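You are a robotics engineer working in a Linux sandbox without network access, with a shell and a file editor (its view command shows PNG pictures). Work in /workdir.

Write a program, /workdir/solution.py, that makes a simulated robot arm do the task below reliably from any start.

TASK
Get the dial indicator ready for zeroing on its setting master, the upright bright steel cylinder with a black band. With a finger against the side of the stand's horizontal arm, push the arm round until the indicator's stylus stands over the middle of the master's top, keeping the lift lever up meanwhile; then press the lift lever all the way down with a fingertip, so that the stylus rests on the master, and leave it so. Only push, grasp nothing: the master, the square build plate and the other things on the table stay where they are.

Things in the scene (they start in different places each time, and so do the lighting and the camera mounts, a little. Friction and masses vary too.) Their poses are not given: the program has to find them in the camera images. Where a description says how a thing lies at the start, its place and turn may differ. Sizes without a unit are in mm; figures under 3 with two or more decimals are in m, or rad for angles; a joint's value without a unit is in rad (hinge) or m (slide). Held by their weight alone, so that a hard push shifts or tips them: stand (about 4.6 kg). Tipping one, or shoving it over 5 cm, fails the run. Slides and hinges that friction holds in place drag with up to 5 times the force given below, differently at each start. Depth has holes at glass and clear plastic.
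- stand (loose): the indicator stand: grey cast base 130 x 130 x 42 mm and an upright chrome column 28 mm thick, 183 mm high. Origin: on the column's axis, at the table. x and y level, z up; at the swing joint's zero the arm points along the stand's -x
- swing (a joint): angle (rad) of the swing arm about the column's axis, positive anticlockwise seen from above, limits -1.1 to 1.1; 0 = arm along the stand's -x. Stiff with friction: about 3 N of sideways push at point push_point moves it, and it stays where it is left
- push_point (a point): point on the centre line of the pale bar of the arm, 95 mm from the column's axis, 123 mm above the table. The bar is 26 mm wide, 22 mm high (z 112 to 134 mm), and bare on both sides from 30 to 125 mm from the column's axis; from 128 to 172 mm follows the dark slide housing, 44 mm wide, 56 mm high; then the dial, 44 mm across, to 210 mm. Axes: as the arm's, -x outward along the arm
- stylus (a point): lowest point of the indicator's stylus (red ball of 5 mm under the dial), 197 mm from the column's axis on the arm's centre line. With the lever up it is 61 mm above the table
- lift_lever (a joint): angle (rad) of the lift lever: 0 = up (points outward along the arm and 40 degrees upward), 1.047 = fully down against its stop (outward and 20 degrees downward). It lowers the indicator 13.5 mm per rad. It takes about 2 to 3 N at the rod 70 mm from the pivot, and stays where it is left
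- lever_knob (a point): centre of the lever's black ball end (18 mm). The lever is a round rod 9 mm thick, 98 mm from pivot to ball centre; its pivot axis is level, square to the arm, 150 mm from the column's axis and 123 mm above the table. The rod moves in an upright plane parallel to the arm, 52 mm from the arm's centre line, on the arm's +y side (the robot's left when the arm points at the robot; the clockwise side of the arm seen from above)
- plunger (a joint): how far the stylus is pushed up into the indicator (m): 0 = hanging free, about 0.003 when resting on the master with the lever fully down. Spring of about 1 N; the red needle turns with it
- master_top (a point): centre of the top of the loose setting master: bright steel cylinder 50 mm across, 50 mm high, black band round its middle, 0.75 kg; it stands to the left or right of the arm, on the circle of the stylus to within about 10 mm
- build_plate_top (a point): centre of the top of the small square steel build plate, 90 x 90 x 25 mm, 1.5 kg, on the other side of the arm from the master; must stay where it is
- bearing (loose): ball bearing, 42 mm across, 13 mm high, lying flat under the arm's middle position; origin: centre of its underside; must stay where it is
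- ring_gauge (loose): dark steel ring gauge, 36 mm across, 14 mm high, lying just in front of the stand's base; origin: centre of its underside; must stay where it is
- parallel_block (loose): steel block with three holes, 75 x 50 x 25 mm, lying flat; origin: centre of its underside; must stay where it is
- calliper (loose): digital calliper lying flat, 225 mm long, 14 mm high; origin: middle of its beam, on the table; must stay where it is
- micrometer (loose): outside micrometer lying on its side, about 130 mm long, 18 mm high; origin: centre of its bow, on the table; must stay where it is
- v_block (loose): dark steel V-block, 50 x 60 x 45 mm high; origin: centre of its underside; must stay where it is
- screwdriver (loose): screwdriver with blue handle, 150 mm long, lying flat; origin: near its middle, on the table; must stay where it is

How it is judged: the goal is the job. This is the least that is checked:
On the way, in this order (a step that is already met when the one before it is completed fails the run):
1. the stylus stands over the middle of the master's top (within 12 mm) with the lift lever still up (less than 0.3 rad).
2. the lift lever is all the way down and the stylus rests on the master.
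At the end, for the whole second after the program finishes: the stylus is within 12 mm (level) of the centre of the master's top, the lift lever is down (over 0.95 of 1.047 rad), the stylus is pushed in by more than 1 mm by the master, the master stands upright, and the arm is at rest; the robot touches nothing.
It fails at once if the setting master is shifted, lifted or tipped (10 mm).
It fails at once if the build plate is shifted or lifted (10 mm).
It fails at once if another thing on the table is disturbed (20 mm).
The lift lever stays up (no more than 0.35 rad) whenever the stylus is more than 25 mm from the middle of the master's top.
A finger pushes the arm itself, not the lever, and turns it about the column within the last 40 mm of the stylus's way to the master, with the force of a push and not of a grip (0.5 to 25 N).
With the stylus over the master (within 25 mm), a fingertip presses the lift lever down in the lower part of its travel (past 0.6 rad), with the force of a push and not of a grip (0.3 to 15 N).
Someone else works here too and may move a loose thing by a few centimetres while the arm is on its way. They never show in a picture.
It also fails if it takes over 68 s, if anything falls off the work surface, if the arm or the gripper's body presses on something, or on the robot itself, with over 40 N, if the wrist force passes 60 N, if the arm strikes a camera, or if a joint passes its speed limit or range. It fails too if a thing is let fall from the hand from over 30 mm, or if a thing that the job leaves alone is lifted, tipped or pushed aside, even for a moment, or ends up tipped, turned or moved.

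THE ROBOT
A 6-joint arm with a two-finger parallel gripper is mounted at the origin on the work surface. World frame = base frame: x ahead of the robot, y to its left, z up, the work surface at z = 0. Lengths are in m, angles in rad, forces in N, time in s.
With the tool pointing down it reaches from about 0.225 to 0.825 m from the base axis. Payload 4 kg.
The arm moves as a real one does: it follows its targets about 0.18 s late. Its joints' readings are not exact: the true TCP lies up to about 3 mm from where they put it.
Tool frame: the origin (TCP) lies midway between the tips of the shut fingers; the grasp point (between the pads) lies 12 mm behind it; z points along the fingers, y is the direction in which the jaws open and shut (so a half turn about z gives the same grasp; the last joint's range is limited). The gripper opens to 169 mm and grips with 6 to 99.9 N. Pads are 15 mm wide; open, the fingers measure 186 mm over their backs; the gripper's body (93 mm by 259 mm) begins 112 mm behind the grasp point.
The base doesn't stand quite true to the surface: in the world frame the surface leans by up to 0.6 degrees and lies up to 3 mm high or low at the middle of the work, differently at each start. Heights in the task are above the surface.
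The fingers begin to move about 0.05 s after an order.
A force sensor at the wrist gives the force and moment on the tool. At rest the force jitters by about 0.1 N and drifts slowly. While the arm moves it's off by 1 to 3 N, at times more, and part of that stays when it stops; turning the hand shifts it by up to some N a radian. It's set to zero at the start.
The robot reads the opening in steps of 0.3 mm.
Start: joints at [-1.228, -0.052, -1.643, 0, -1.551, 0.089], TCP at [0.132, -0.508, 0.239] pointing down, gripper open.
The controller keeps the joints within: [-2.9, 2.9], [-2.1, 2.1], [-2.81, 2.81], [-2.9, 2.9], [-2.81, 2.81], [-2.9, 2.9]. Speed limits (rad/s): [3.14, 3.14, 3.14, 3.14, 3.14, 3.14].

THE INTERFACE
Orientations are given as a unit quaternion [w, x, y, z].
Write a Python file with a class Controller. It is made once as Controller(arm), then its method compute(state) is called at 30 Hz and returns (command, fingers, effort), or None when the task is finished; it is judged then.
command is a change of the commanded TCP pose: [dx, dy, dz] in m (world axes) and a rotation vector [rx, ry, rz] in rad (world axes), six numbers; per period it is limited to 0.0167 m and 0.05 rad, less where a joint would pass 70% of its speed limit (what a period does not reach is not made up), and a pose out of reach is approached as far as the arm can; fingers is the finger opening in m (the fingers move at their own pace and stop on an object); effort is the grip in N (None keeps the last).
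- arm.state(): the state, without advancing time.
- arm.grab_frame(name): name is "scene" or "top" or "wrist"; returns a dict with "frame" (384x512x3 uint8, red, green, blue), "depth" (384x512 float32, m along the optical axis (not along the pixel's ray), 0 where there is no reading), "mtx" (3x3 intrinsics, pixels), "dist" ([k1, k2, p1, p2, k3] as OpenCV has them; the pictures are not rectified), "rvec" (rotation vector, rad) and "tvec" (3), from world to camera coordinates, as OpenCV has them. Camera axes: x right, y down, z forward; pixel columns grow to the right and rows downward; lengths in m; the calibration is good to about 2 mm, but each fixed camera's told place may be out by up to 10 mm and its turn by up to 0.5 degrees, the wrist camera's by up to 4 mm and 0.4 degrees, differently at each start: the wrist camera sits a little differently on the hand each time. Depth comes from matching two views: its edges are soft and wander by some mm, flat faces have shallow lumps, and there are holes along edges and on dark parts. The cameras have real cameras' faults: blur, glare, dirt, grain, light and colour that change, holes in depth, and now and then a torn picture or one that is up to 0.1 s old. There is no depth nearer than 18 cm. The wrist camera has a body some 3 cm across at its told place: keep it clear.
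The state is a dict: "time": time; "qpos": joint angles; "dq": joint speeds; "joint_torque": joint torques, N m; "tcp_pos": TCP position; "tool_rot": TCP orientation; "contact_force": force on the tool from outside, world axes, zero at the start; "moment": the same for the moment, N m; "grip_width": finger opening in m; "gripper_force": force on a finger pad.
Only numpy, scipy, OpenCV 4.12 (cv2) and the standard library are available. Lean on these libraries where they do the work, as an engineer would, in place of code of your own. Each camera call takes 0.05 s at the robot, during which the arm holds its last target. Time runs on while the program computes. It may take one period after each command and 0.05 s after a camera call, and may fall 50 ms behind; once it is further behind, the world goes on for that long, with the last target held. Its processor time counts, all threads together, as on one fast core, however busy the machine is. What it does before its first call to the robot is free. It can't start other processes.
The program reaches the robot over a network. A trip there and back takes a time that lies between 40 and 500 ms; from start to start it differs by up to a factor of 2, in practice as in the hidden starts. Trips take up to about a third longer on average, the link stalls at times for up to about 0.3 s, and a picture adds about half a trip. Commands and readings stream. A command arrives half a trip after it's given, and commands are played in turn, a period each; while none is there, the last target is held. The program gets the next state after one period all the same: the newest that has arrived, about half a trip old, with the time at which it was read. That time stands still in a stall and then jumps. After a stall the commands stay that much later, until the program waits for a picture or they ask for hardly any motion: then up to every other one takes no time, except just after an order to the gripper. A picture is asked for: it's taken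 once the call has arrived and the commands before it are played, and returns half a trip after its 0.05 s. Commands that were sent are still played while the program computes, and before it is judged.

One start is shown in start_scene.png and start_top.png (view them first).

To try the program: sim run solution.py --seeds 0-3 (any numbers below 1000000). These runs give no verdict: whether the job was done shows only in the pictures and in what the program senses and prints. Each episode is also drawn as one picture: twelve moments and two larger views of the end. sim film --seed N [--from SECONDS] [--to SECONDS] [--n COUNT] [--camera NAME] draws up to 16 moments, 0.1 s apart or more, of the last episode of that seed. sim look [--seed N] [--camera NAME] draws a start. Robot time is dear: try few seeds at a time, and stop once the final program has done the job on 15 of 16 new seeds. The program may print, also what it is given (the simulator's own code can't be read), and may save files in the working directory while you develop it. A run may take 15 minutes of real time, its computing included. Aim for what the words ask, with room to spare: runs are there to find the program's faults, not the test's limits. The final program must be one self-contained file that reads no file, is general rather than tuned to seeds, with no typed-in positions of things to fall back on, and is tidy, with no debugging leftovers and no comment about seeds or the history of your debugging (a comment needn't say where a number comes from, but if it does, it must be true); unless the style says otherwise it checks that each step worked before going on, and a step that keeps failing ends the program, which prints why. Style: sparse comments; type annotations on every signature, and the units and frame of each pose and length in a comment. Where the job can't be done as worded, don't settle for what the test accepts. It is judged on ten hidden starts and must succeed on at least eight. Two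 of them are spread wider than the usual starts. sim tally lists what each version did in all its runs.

View /workdir/start_scene.png

View /workdir/start_top.png

```bash
cd /workdir; ls -la; sim --help; sim run --help; sim look --help; sim film --help; nproc; python3 -c "import numpy, scipy, cv2; print(numpy.__version__, scipy.__version__, cv2.__version__)"; python3 -c "import matplotlib"
```

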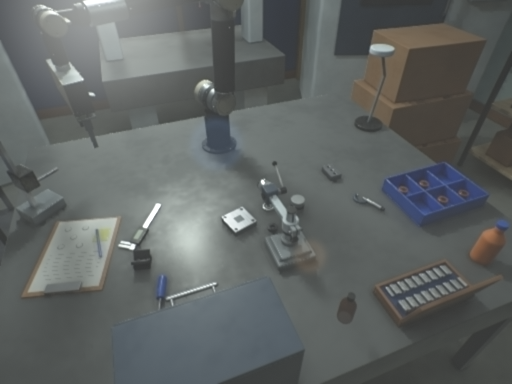

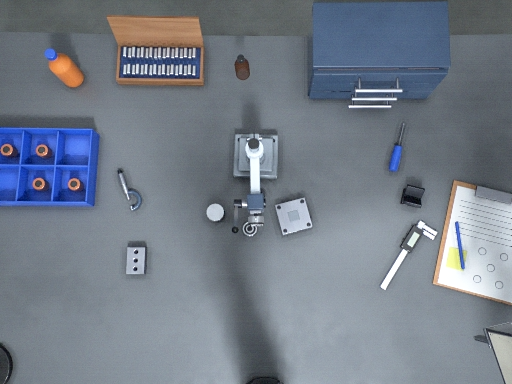

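```text
total 488
drwxr-xr-x  3 agent agent   4096 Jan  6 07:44 .
drwxr-xr-x 23 root  root    4096 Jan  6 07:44 ..
drwxr-xr-x  2 agent agent   4096 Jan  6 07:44 pics
-rw-r--r--  1 agent agent 190087 Jan  1  1970 start_scene.png
-rw-r--r--  1 agent agent 293536 Jan  1  1970 start_top.png
usage: sim [-h] {run,look,film,tally} ...

positional arguments:
  {run,look,film,tally}

options:
  -h, --help            show this help message and exit
usage: sim run [-h] [--seeds SEEDS] [--film] program

positional arguments:
  program

options:
  -h, --help     show this help message and exit
  --seeds SEEDS
  --film
usage: sim look [-h] [--seed SEED] [--camera CAMERA]

options:
  -h, --help       show this help message and exit
  --seed SEED
  --camera CAMERA
usage: sim film [-h] [--seed SEED] [--from START] [--to STOP] [--n N]
                [--camera CAMERA]

options:
  -h, --help       show this help message and exit
  --seed SEED
  --from START
  --to STOP
  --n N
  --camera CAMERA
4
2.3.5 1.16.1 4.12.0
Traceback (most recent call last):
  File "<string>", line 1, in <module>
    import matplotlib
ModuleNotFoundError: No module named 'matplotlib'
```

```bash
cd /workdir; mkdir -p data; cat > probe.py <<'E'
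import numpy as np, pickle, time, os
from scipy.spatial.transform import Rotation as R
class Controller:
    def __init__(s, arm):
        s.arm=arm; s.g=s.run(); s.log=[]; s.fr=[]
    def compute(s, st):
        s.st=st; s.log.append(st)
        try: return next(s.g)
        except StopIteration:
            pickle.dump((s.fr,s.log),open('data/probe_%d.pkl'%len(os.listdir('data')),'wb')); return None
    def grab(s,n):
        t=s.arm.state()['time']; f=s.arm.grab_frame(n); f['name']=n; f['st']=s.arm.state(); s.fr.append(f); print(n,t,f['st']['time'])
    def go(s,p,r,T):
        n=int(T*30); p0=s.p.copy(); rv=(r*s.r.inv()).as_rotvec(); u0=0
        for i in range(1,n+1):
            x=i/n; u=x*x*(3-2*x)
            yield np.r_[(p-p0)*(u-u0), rv*(u-u0)],0.0,20.
            u0=u
        s.p=np.array(p); s.r=r
        for i in range(25): yield np.zeros(6),0.0,20.
        print(s.st['time'],s.st['tcp_pos'],s.st['qpos'],s.st['contact_force'],s.st['grip_width'])
    def run(s):
        st=s.st; print(st)
        s.p=np.array(st['tcp_pos']); s.r=R.from_quat(st['tool_rot'],scalar_first=True); print(s.r.as_matrix())
        for n in ('top','scene','wrist','top'): s.grab(n)
        f=s.fr[2]; Rc=R.from_rotvec(np.ravel(f['rvec'])).as_matrix(); c=-Rc.T@np.ravel(f['tvec'])
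        print('cam in tool',s.r.inv().apply(c-s.p), s.r.as_matrix().T@Rc.T)
        for f in s.fr:
            Rc=R.from_rotvec(np.ravel(f['rvec'])).as_matrix(); print(f['name'],-Rc.T@np.ravel(f['tvec']),Rc[2],f['mtx'],f['dist'])
        yaw=np.arctan2(s.r.as_matrix()[1,0],s.r.as_matrix()[0,0])
        def D(a): return R.from_euler('z',a)*R.from_euler('x',np.pi)
        print(yaw)
        y0=round((yaw+1.3)/(np.pi/2))*np.pi/2
        yield from s.go(np.array([.35,-.25,.3]),D(y0-.6),1.8)
        yield from s.go(np.array([.42,0,.27]),D(y0),1.8)
        s.grab('wrist'); s.grab('scene');s.grab('top')
        yield from s.go(np.array([.5,0,.27]),D(y0),1.)
        s.grab('wrist')
E
sim run probe.py --seeds 0; ls pics data
```

```text
seed 0: ran (10.81 s)
  peaks (forces smoothed over 0.04 s; joint_speed as a share of its limit): {'wrist_N': 1.44, 'joint_speed': 0.21}
  printed:
    {'time': 0.0, 'qpos': array([-1.22832632, -0.05253128, -1.64530891,  0.00351277, -1.55089298,
            0.08866405]), 'dq': array([ 4.75597066e-04, -4.54323788e-04, -8.37403442e-04, -2.64449840e-04,
           -1.60998183e-03, -3.81421666e-05]), 'joint_torque': array([ 8.44869705e-01, -2.44626968e+01,  2.21817266e+01, -1.34416378e+00,
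            9.12786782e-03,  3.83232580e-03]), 'tcp_pos': array([ 0.13277476, -0.50691626,  0.23719184]), 'tool_rot': array([-2.03905201e-03,  7.90889811e-01, -6.11955182e-01,  7.25341691e-05]), 'contact_force': array([0., 0., 0.]), 'moment': array([-3.81250857e-05, -5.36432136e-04,  3.24493378e-04]), 'gripper_force': 0.0, 'grip_width': 0.16902}
    [[ 0.2510217  -0.96797794  0.00261035]
     [-0.96797853 -0.2510134   0.00313656]
     [-0.00238088 -0.00331411 -0.99999167]]
    top 0.0 0.2083
    scene 0.2083 0.5333
    wrist 0.5333 0.8417
    top 0.8417 1.1083
    cam in tool [ 0.07010718  0.00064731 -0.22382222] [[-9.16143717e-05 -9.78937279e-01 -2.04161201e-01]
     [ 9.99999987e-01 -1.16276280e-04  1.08800373e-04]
     [-1.30247846e-04 -2.04161188e-01  9.78937277e-01]]
    top [ 0.328971   -0.02718914  1.38786722] [ 0.18096722  0.00262131 -0.98348563] [[480.4    0.   265.58]
     [  0.   480.4  195.02]
     [  0.     0.     1.  ]] [0.0734 0.     0.     0.     0.    ]
    scene [ 1.30853347 -0.30697592  0.89807634] [-0.68015793  0.26662835 -0.68285761] [[341.14133333   0.         255.5       ]
     [  0.         341.14133333 191.5       ]
     [  0.           0.           1.        ]] [-0.05  0.06  0.    0.    0.  ]
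    wrist [ 0.14916235 -0.57564302  0.46084314] [-0.04879884  0.20066684 -0.9784434 ] [[356.832   0.    255.716]
     [  0.    356.832 194.14 ]
     [  0.      0.      1.   ]] [0.1076 0.     0.     0.     0.    ]
    top [ 0.328971   -0.02718914  1.38786722] [ 0.18096722  0.00262131 -0.98348563] [[480.4    0.   265.58]
     [  0.   480.4  195.02]
     [  0.     0.     1.  ]] [0.0734 0.     0.     0.     0.    ]
    -1.3170599844846786
    3.7417 [ 0.34886936 -0.25136764  0.30121986] [-0.51265024 -0.28291752 -1.72976076 -0.00359931 -1.69289811  0.0872086 ] [-0.99613536 -0.09882703 -0.12609884] 0.00054
    6.4 [ 0.41900732 -0.00146142  0.2712989 ] [ 0.11130927 -0.31807271 -1.8123593  -0.00373173 -1.64543444  0.11135625] [-1.15678118 -0.52479042 -0.17481591] 0.00054
    wrist 6.4 6.7333
    scene 6.7333 7.05
    top 7.05 7.3167
    9.125 [ 0.49923629 -0.00115969  0.27138107] [ 0.09370431 -0.11819324 -1.64463546 -0.00339499 -1.61238491  0.0934437 ] [-1.24302782 -0.4932293   0.06627191] 0.00054
    wrist 9.125 9.4333
seed 0 drawn, picture: /workdir/pics/film_1_0.png
1 run
data:
probe_0.pkl

pics:
film_1_0.png
```

```bash
cd /workdir; cat > show.py <<'E'
import pickle,sys,cv2,numpy as np
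fr,log=pickle.load(open(sys.argv[1],'rb'))
def pan(f):
    d=f['depth']; v=d[d>0]; lo,hi=np.percentile(v,[.5,95])
    c=cv2.applyColorMap(np.uint8(np.clip((d-lo)/(hi-lo),0,1)*255),cv2.COLORMAP_TURBO); c[d==0]=0
    return cv2.resize(np.hstack([f['frame'][...,::-1],c]),None,fx=1.8,fy=1.8,interpolation=cv2.INTER_CUBIC)
cv2.imwrite('pics/v.png',np.vstack([pan(fr[int(i)]) for i in sys.argv[2:]]))
E
python3 show.py data/probe_0.pkl 4 7; cp pics/v.png pics/v1.png;  python3 show.py data/probe_0.pkl 0 1
```

View /workdir/pics/v1.png

View /workdir/pics/v.png

View /workdir/pics/film_1_0.png

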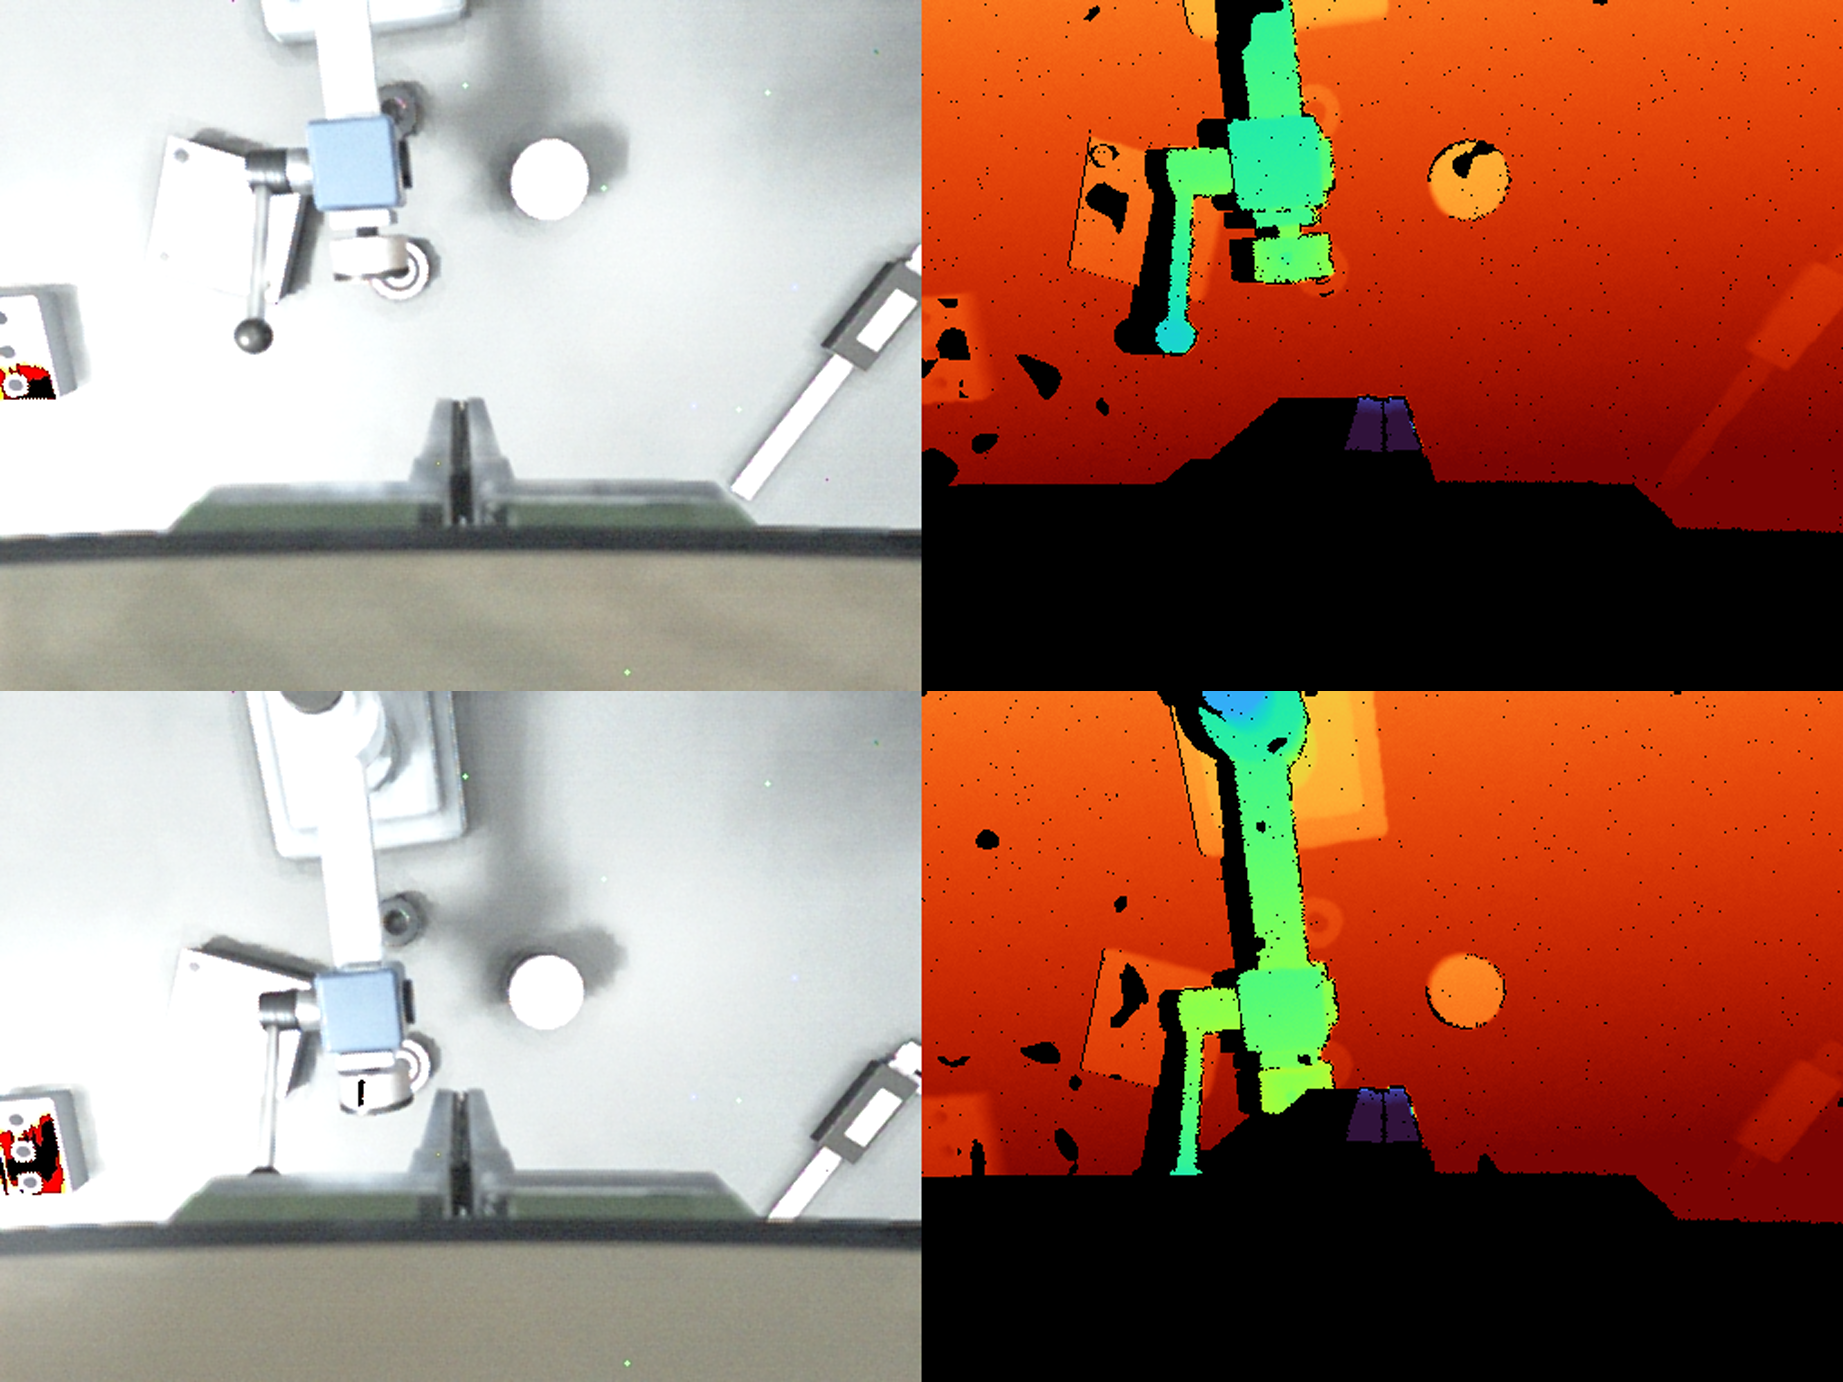

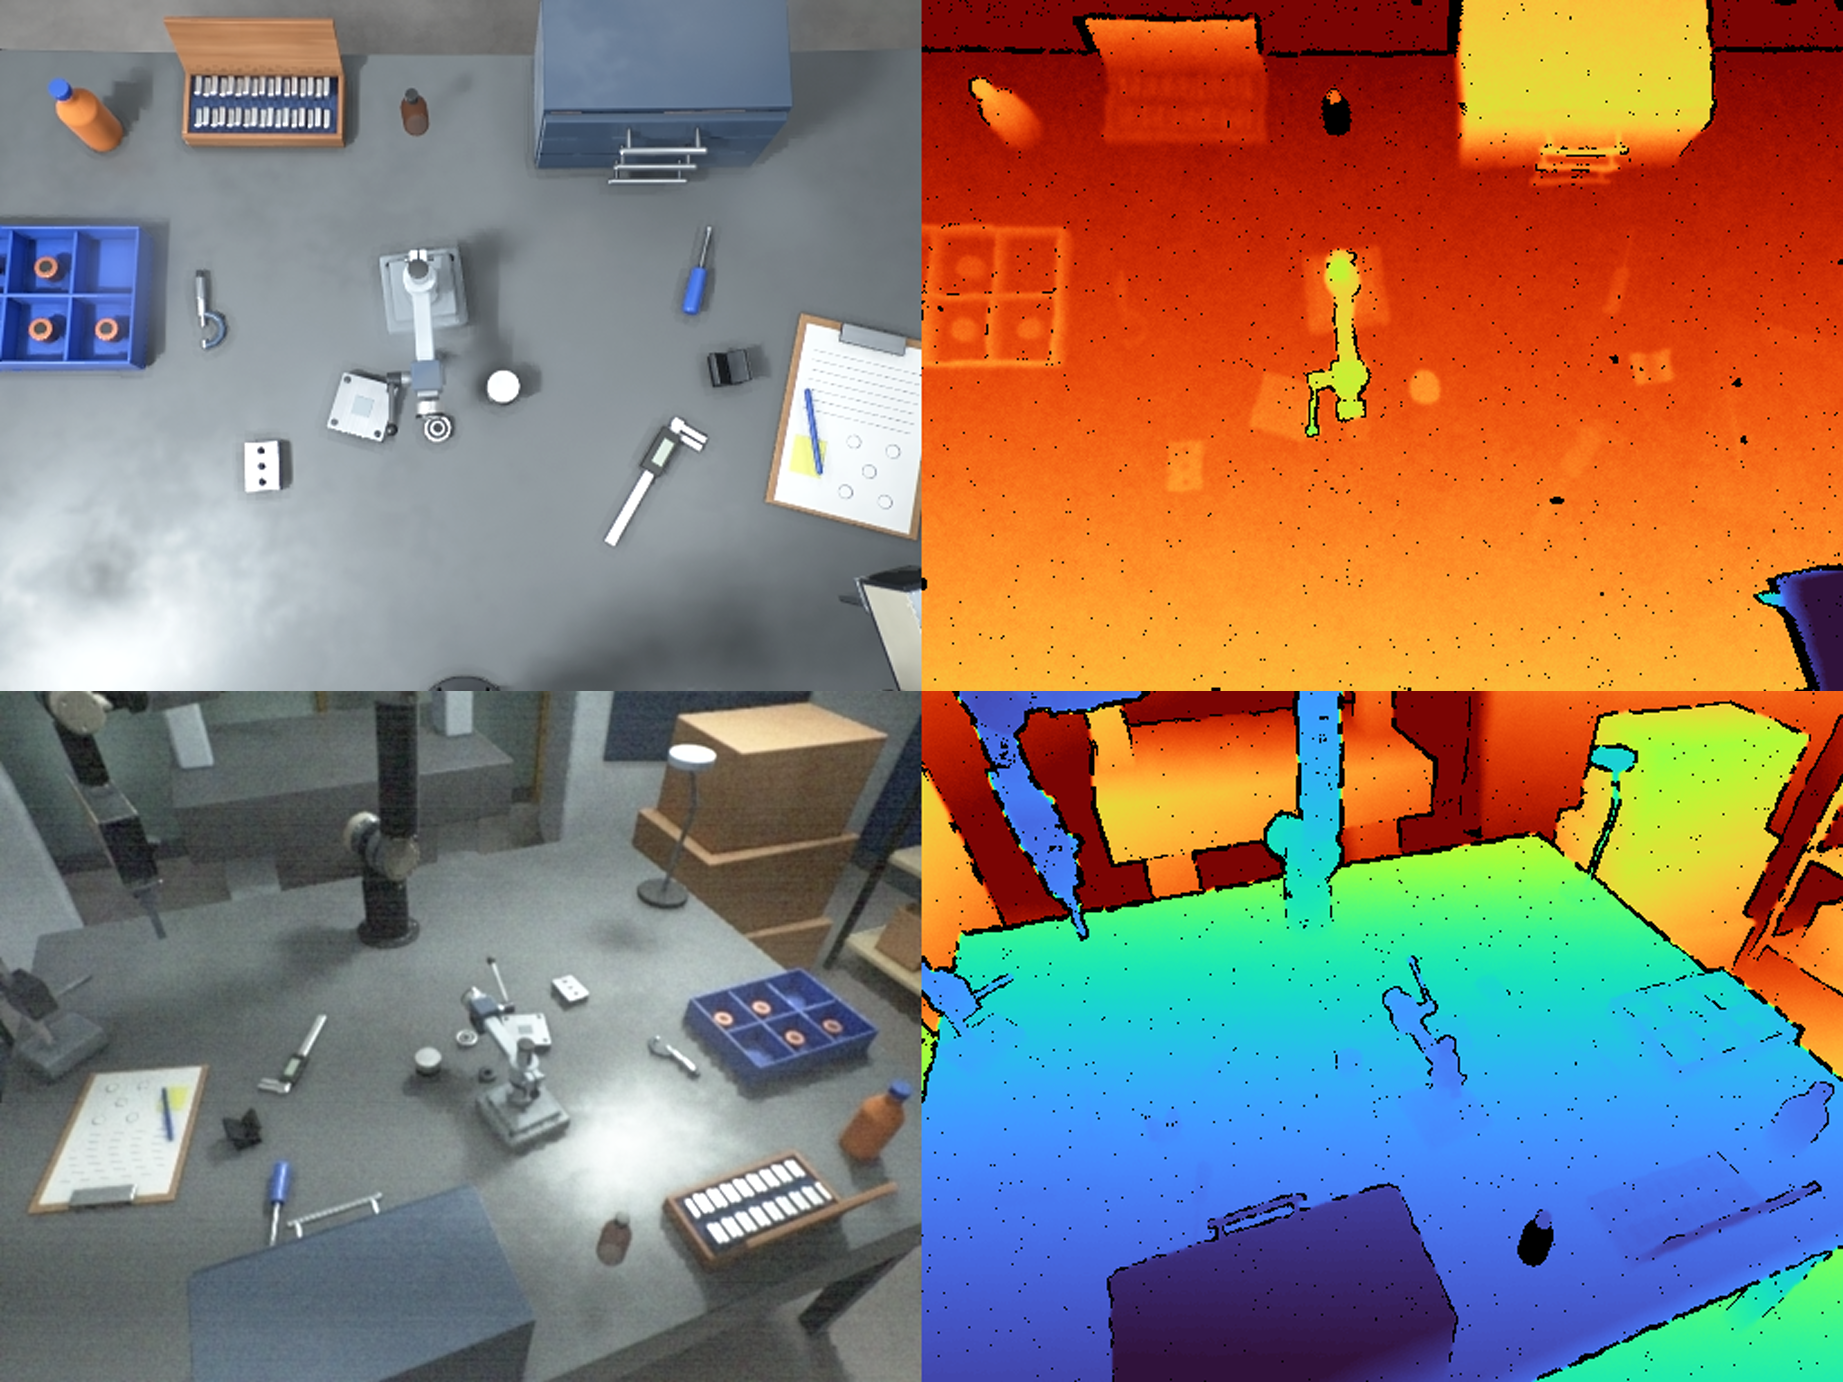

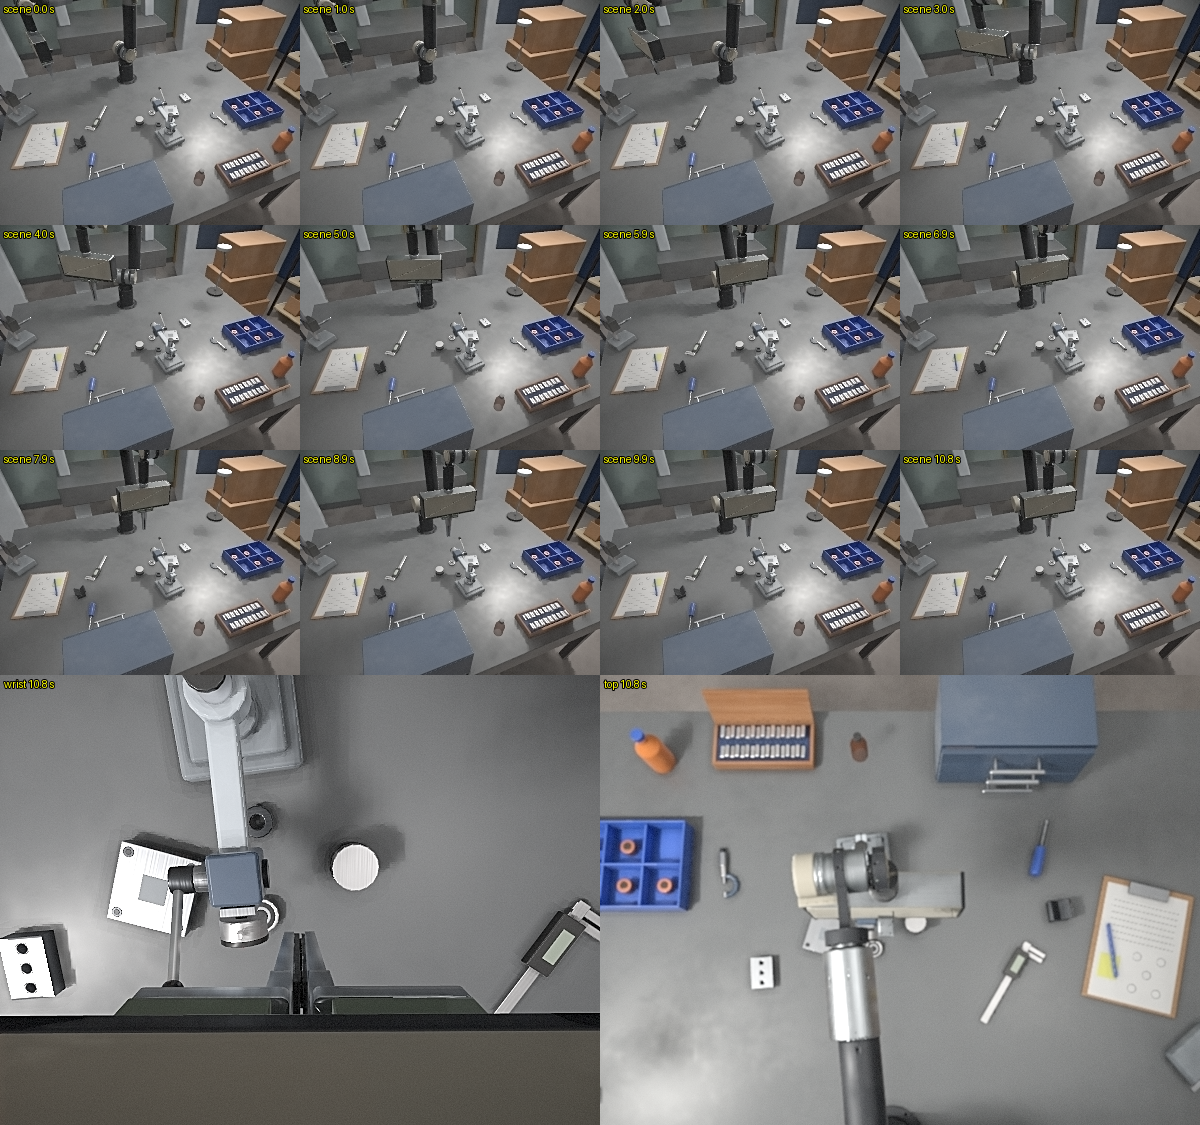

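```bash
cd /workdir; cat > geo.py <<'E'
import pickle,sys,cv2,numpy as np
from scipy.spatial.transform import Rotation as R
def cloud(f):
    v,u=np.nonzero(f['depth']>0)
    xy=cv2.undistortPoints(np.c_[u,v].astype(np.float32)[:,None],np.array(f['mtx']),np.array(f['dist']))[:,0]
    p=np.c_[xy,np.ones(len(u))]*f['depth'][v,u][:,None]
    return (p-np.ravel(f['tvec']))@R.from_rotvec(np.ravel(f['rvec'])).as_matrix()
def plot(p,a,b,c,ra,rb,rc,s=2500):
    im=np.zeros((int((rb[1]-rb[0])*s),int((ra[1]-ra[0])*s),3),np.uint8)
    for x in np.arange(np.ceil(ra[0]*50),ra[1]*50):
        X=int((x/50-ra[0])*s); cv2.line(im,(X,0),(X,9999),(60,60,60)); cv2.putText(im,'%d'%(x*20),(X,12),0,.4,(255,255,255))
    for x in np.arange(np.ceil(rb[0]*50),rb[1]*50):
        Y=int((rb[1]-x/50)*s); cv2.line(im,(0,Y),(9999,Y),(60,60,60)); cv2.putText(im,'%d'%(x*20),(0,Y),0,.4,(255,255,255))
    p=p[np.argsort(p[:,c])]
    col=cv2.applyColorMap(np.uint8(np.clip((p[:,c]-rc[0])/(rc[1]-rc[0]),0,1)*255)[:,None],cv2.COLORMAP_TURBO)[:,0]
    for q,k in zip(p,col): cv2.circle(im,(int((q[a]-ra[0])*s),int((rb[1]-q[b])*s)),1,tuple(map(int,k)),-1)
    return im
if __name__=='__main__':
    fr,log=pickle.load(open('data/probe_0.pkl','rb'))
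    rows=[]
    for i in (0,4,7):
        p=cloud(fr[i]); p=p[(p[:,0]>.35)&(p[:,0]<.8)&(abs(p[:,1])<.2)]
        t=p[abs(p[:,2])<.012]; print(np.linalg.lstsq(np.c_[t[:,:2]-[.55,0],np.ones(len(t))],t[:,2],rcond=None)[0],t[:,2].std())
        p=p[(p[:,2]>.012)&(p[:,2]<.23)]
        rows.append(np.hstack([plot(p,0,1,2,(.38,.76),(-.15,.09),(0,.2)),plot(p,0,2,1,(.38,.76),(-.0,.24),(-.1,.1))]))
    cv2.imwrite('pics/v.png',np.vstack(rows))
    f=fr[4]; st=f['st']; p=R.from_quat(st['tool_rot'],scalar_first=True).inv().apply(cloud(f)-st['tcp_pos']); p=p[p[:,2]<.02]
    cv2.imwrite('pics/v1.png',np.hstack([plot(p,1,2,0,(-.04,.04),(-.06,.02),(-.02,.02),8000),plot(p,0,2,1,(-.04,.04),(-.06,.02),(-.02,.02),8000),cv2.resize(f['frame'][205:305,205:305,::-1],(640,640),interpolation=cv2.INTER_CUBIC)]))
E
python3 geo.py
```

View /workdir/pics/v.png

View /workdir/pics/v1.png

```text
[-0.00053949  0.00679311  0.00584629] 0.003410608607307503
[-0.00087734  0.01281748  0.00452889] 0.0017960796420924997
[-0.00089645  0.01276182  0.00458368] 0.001837423518287563
```

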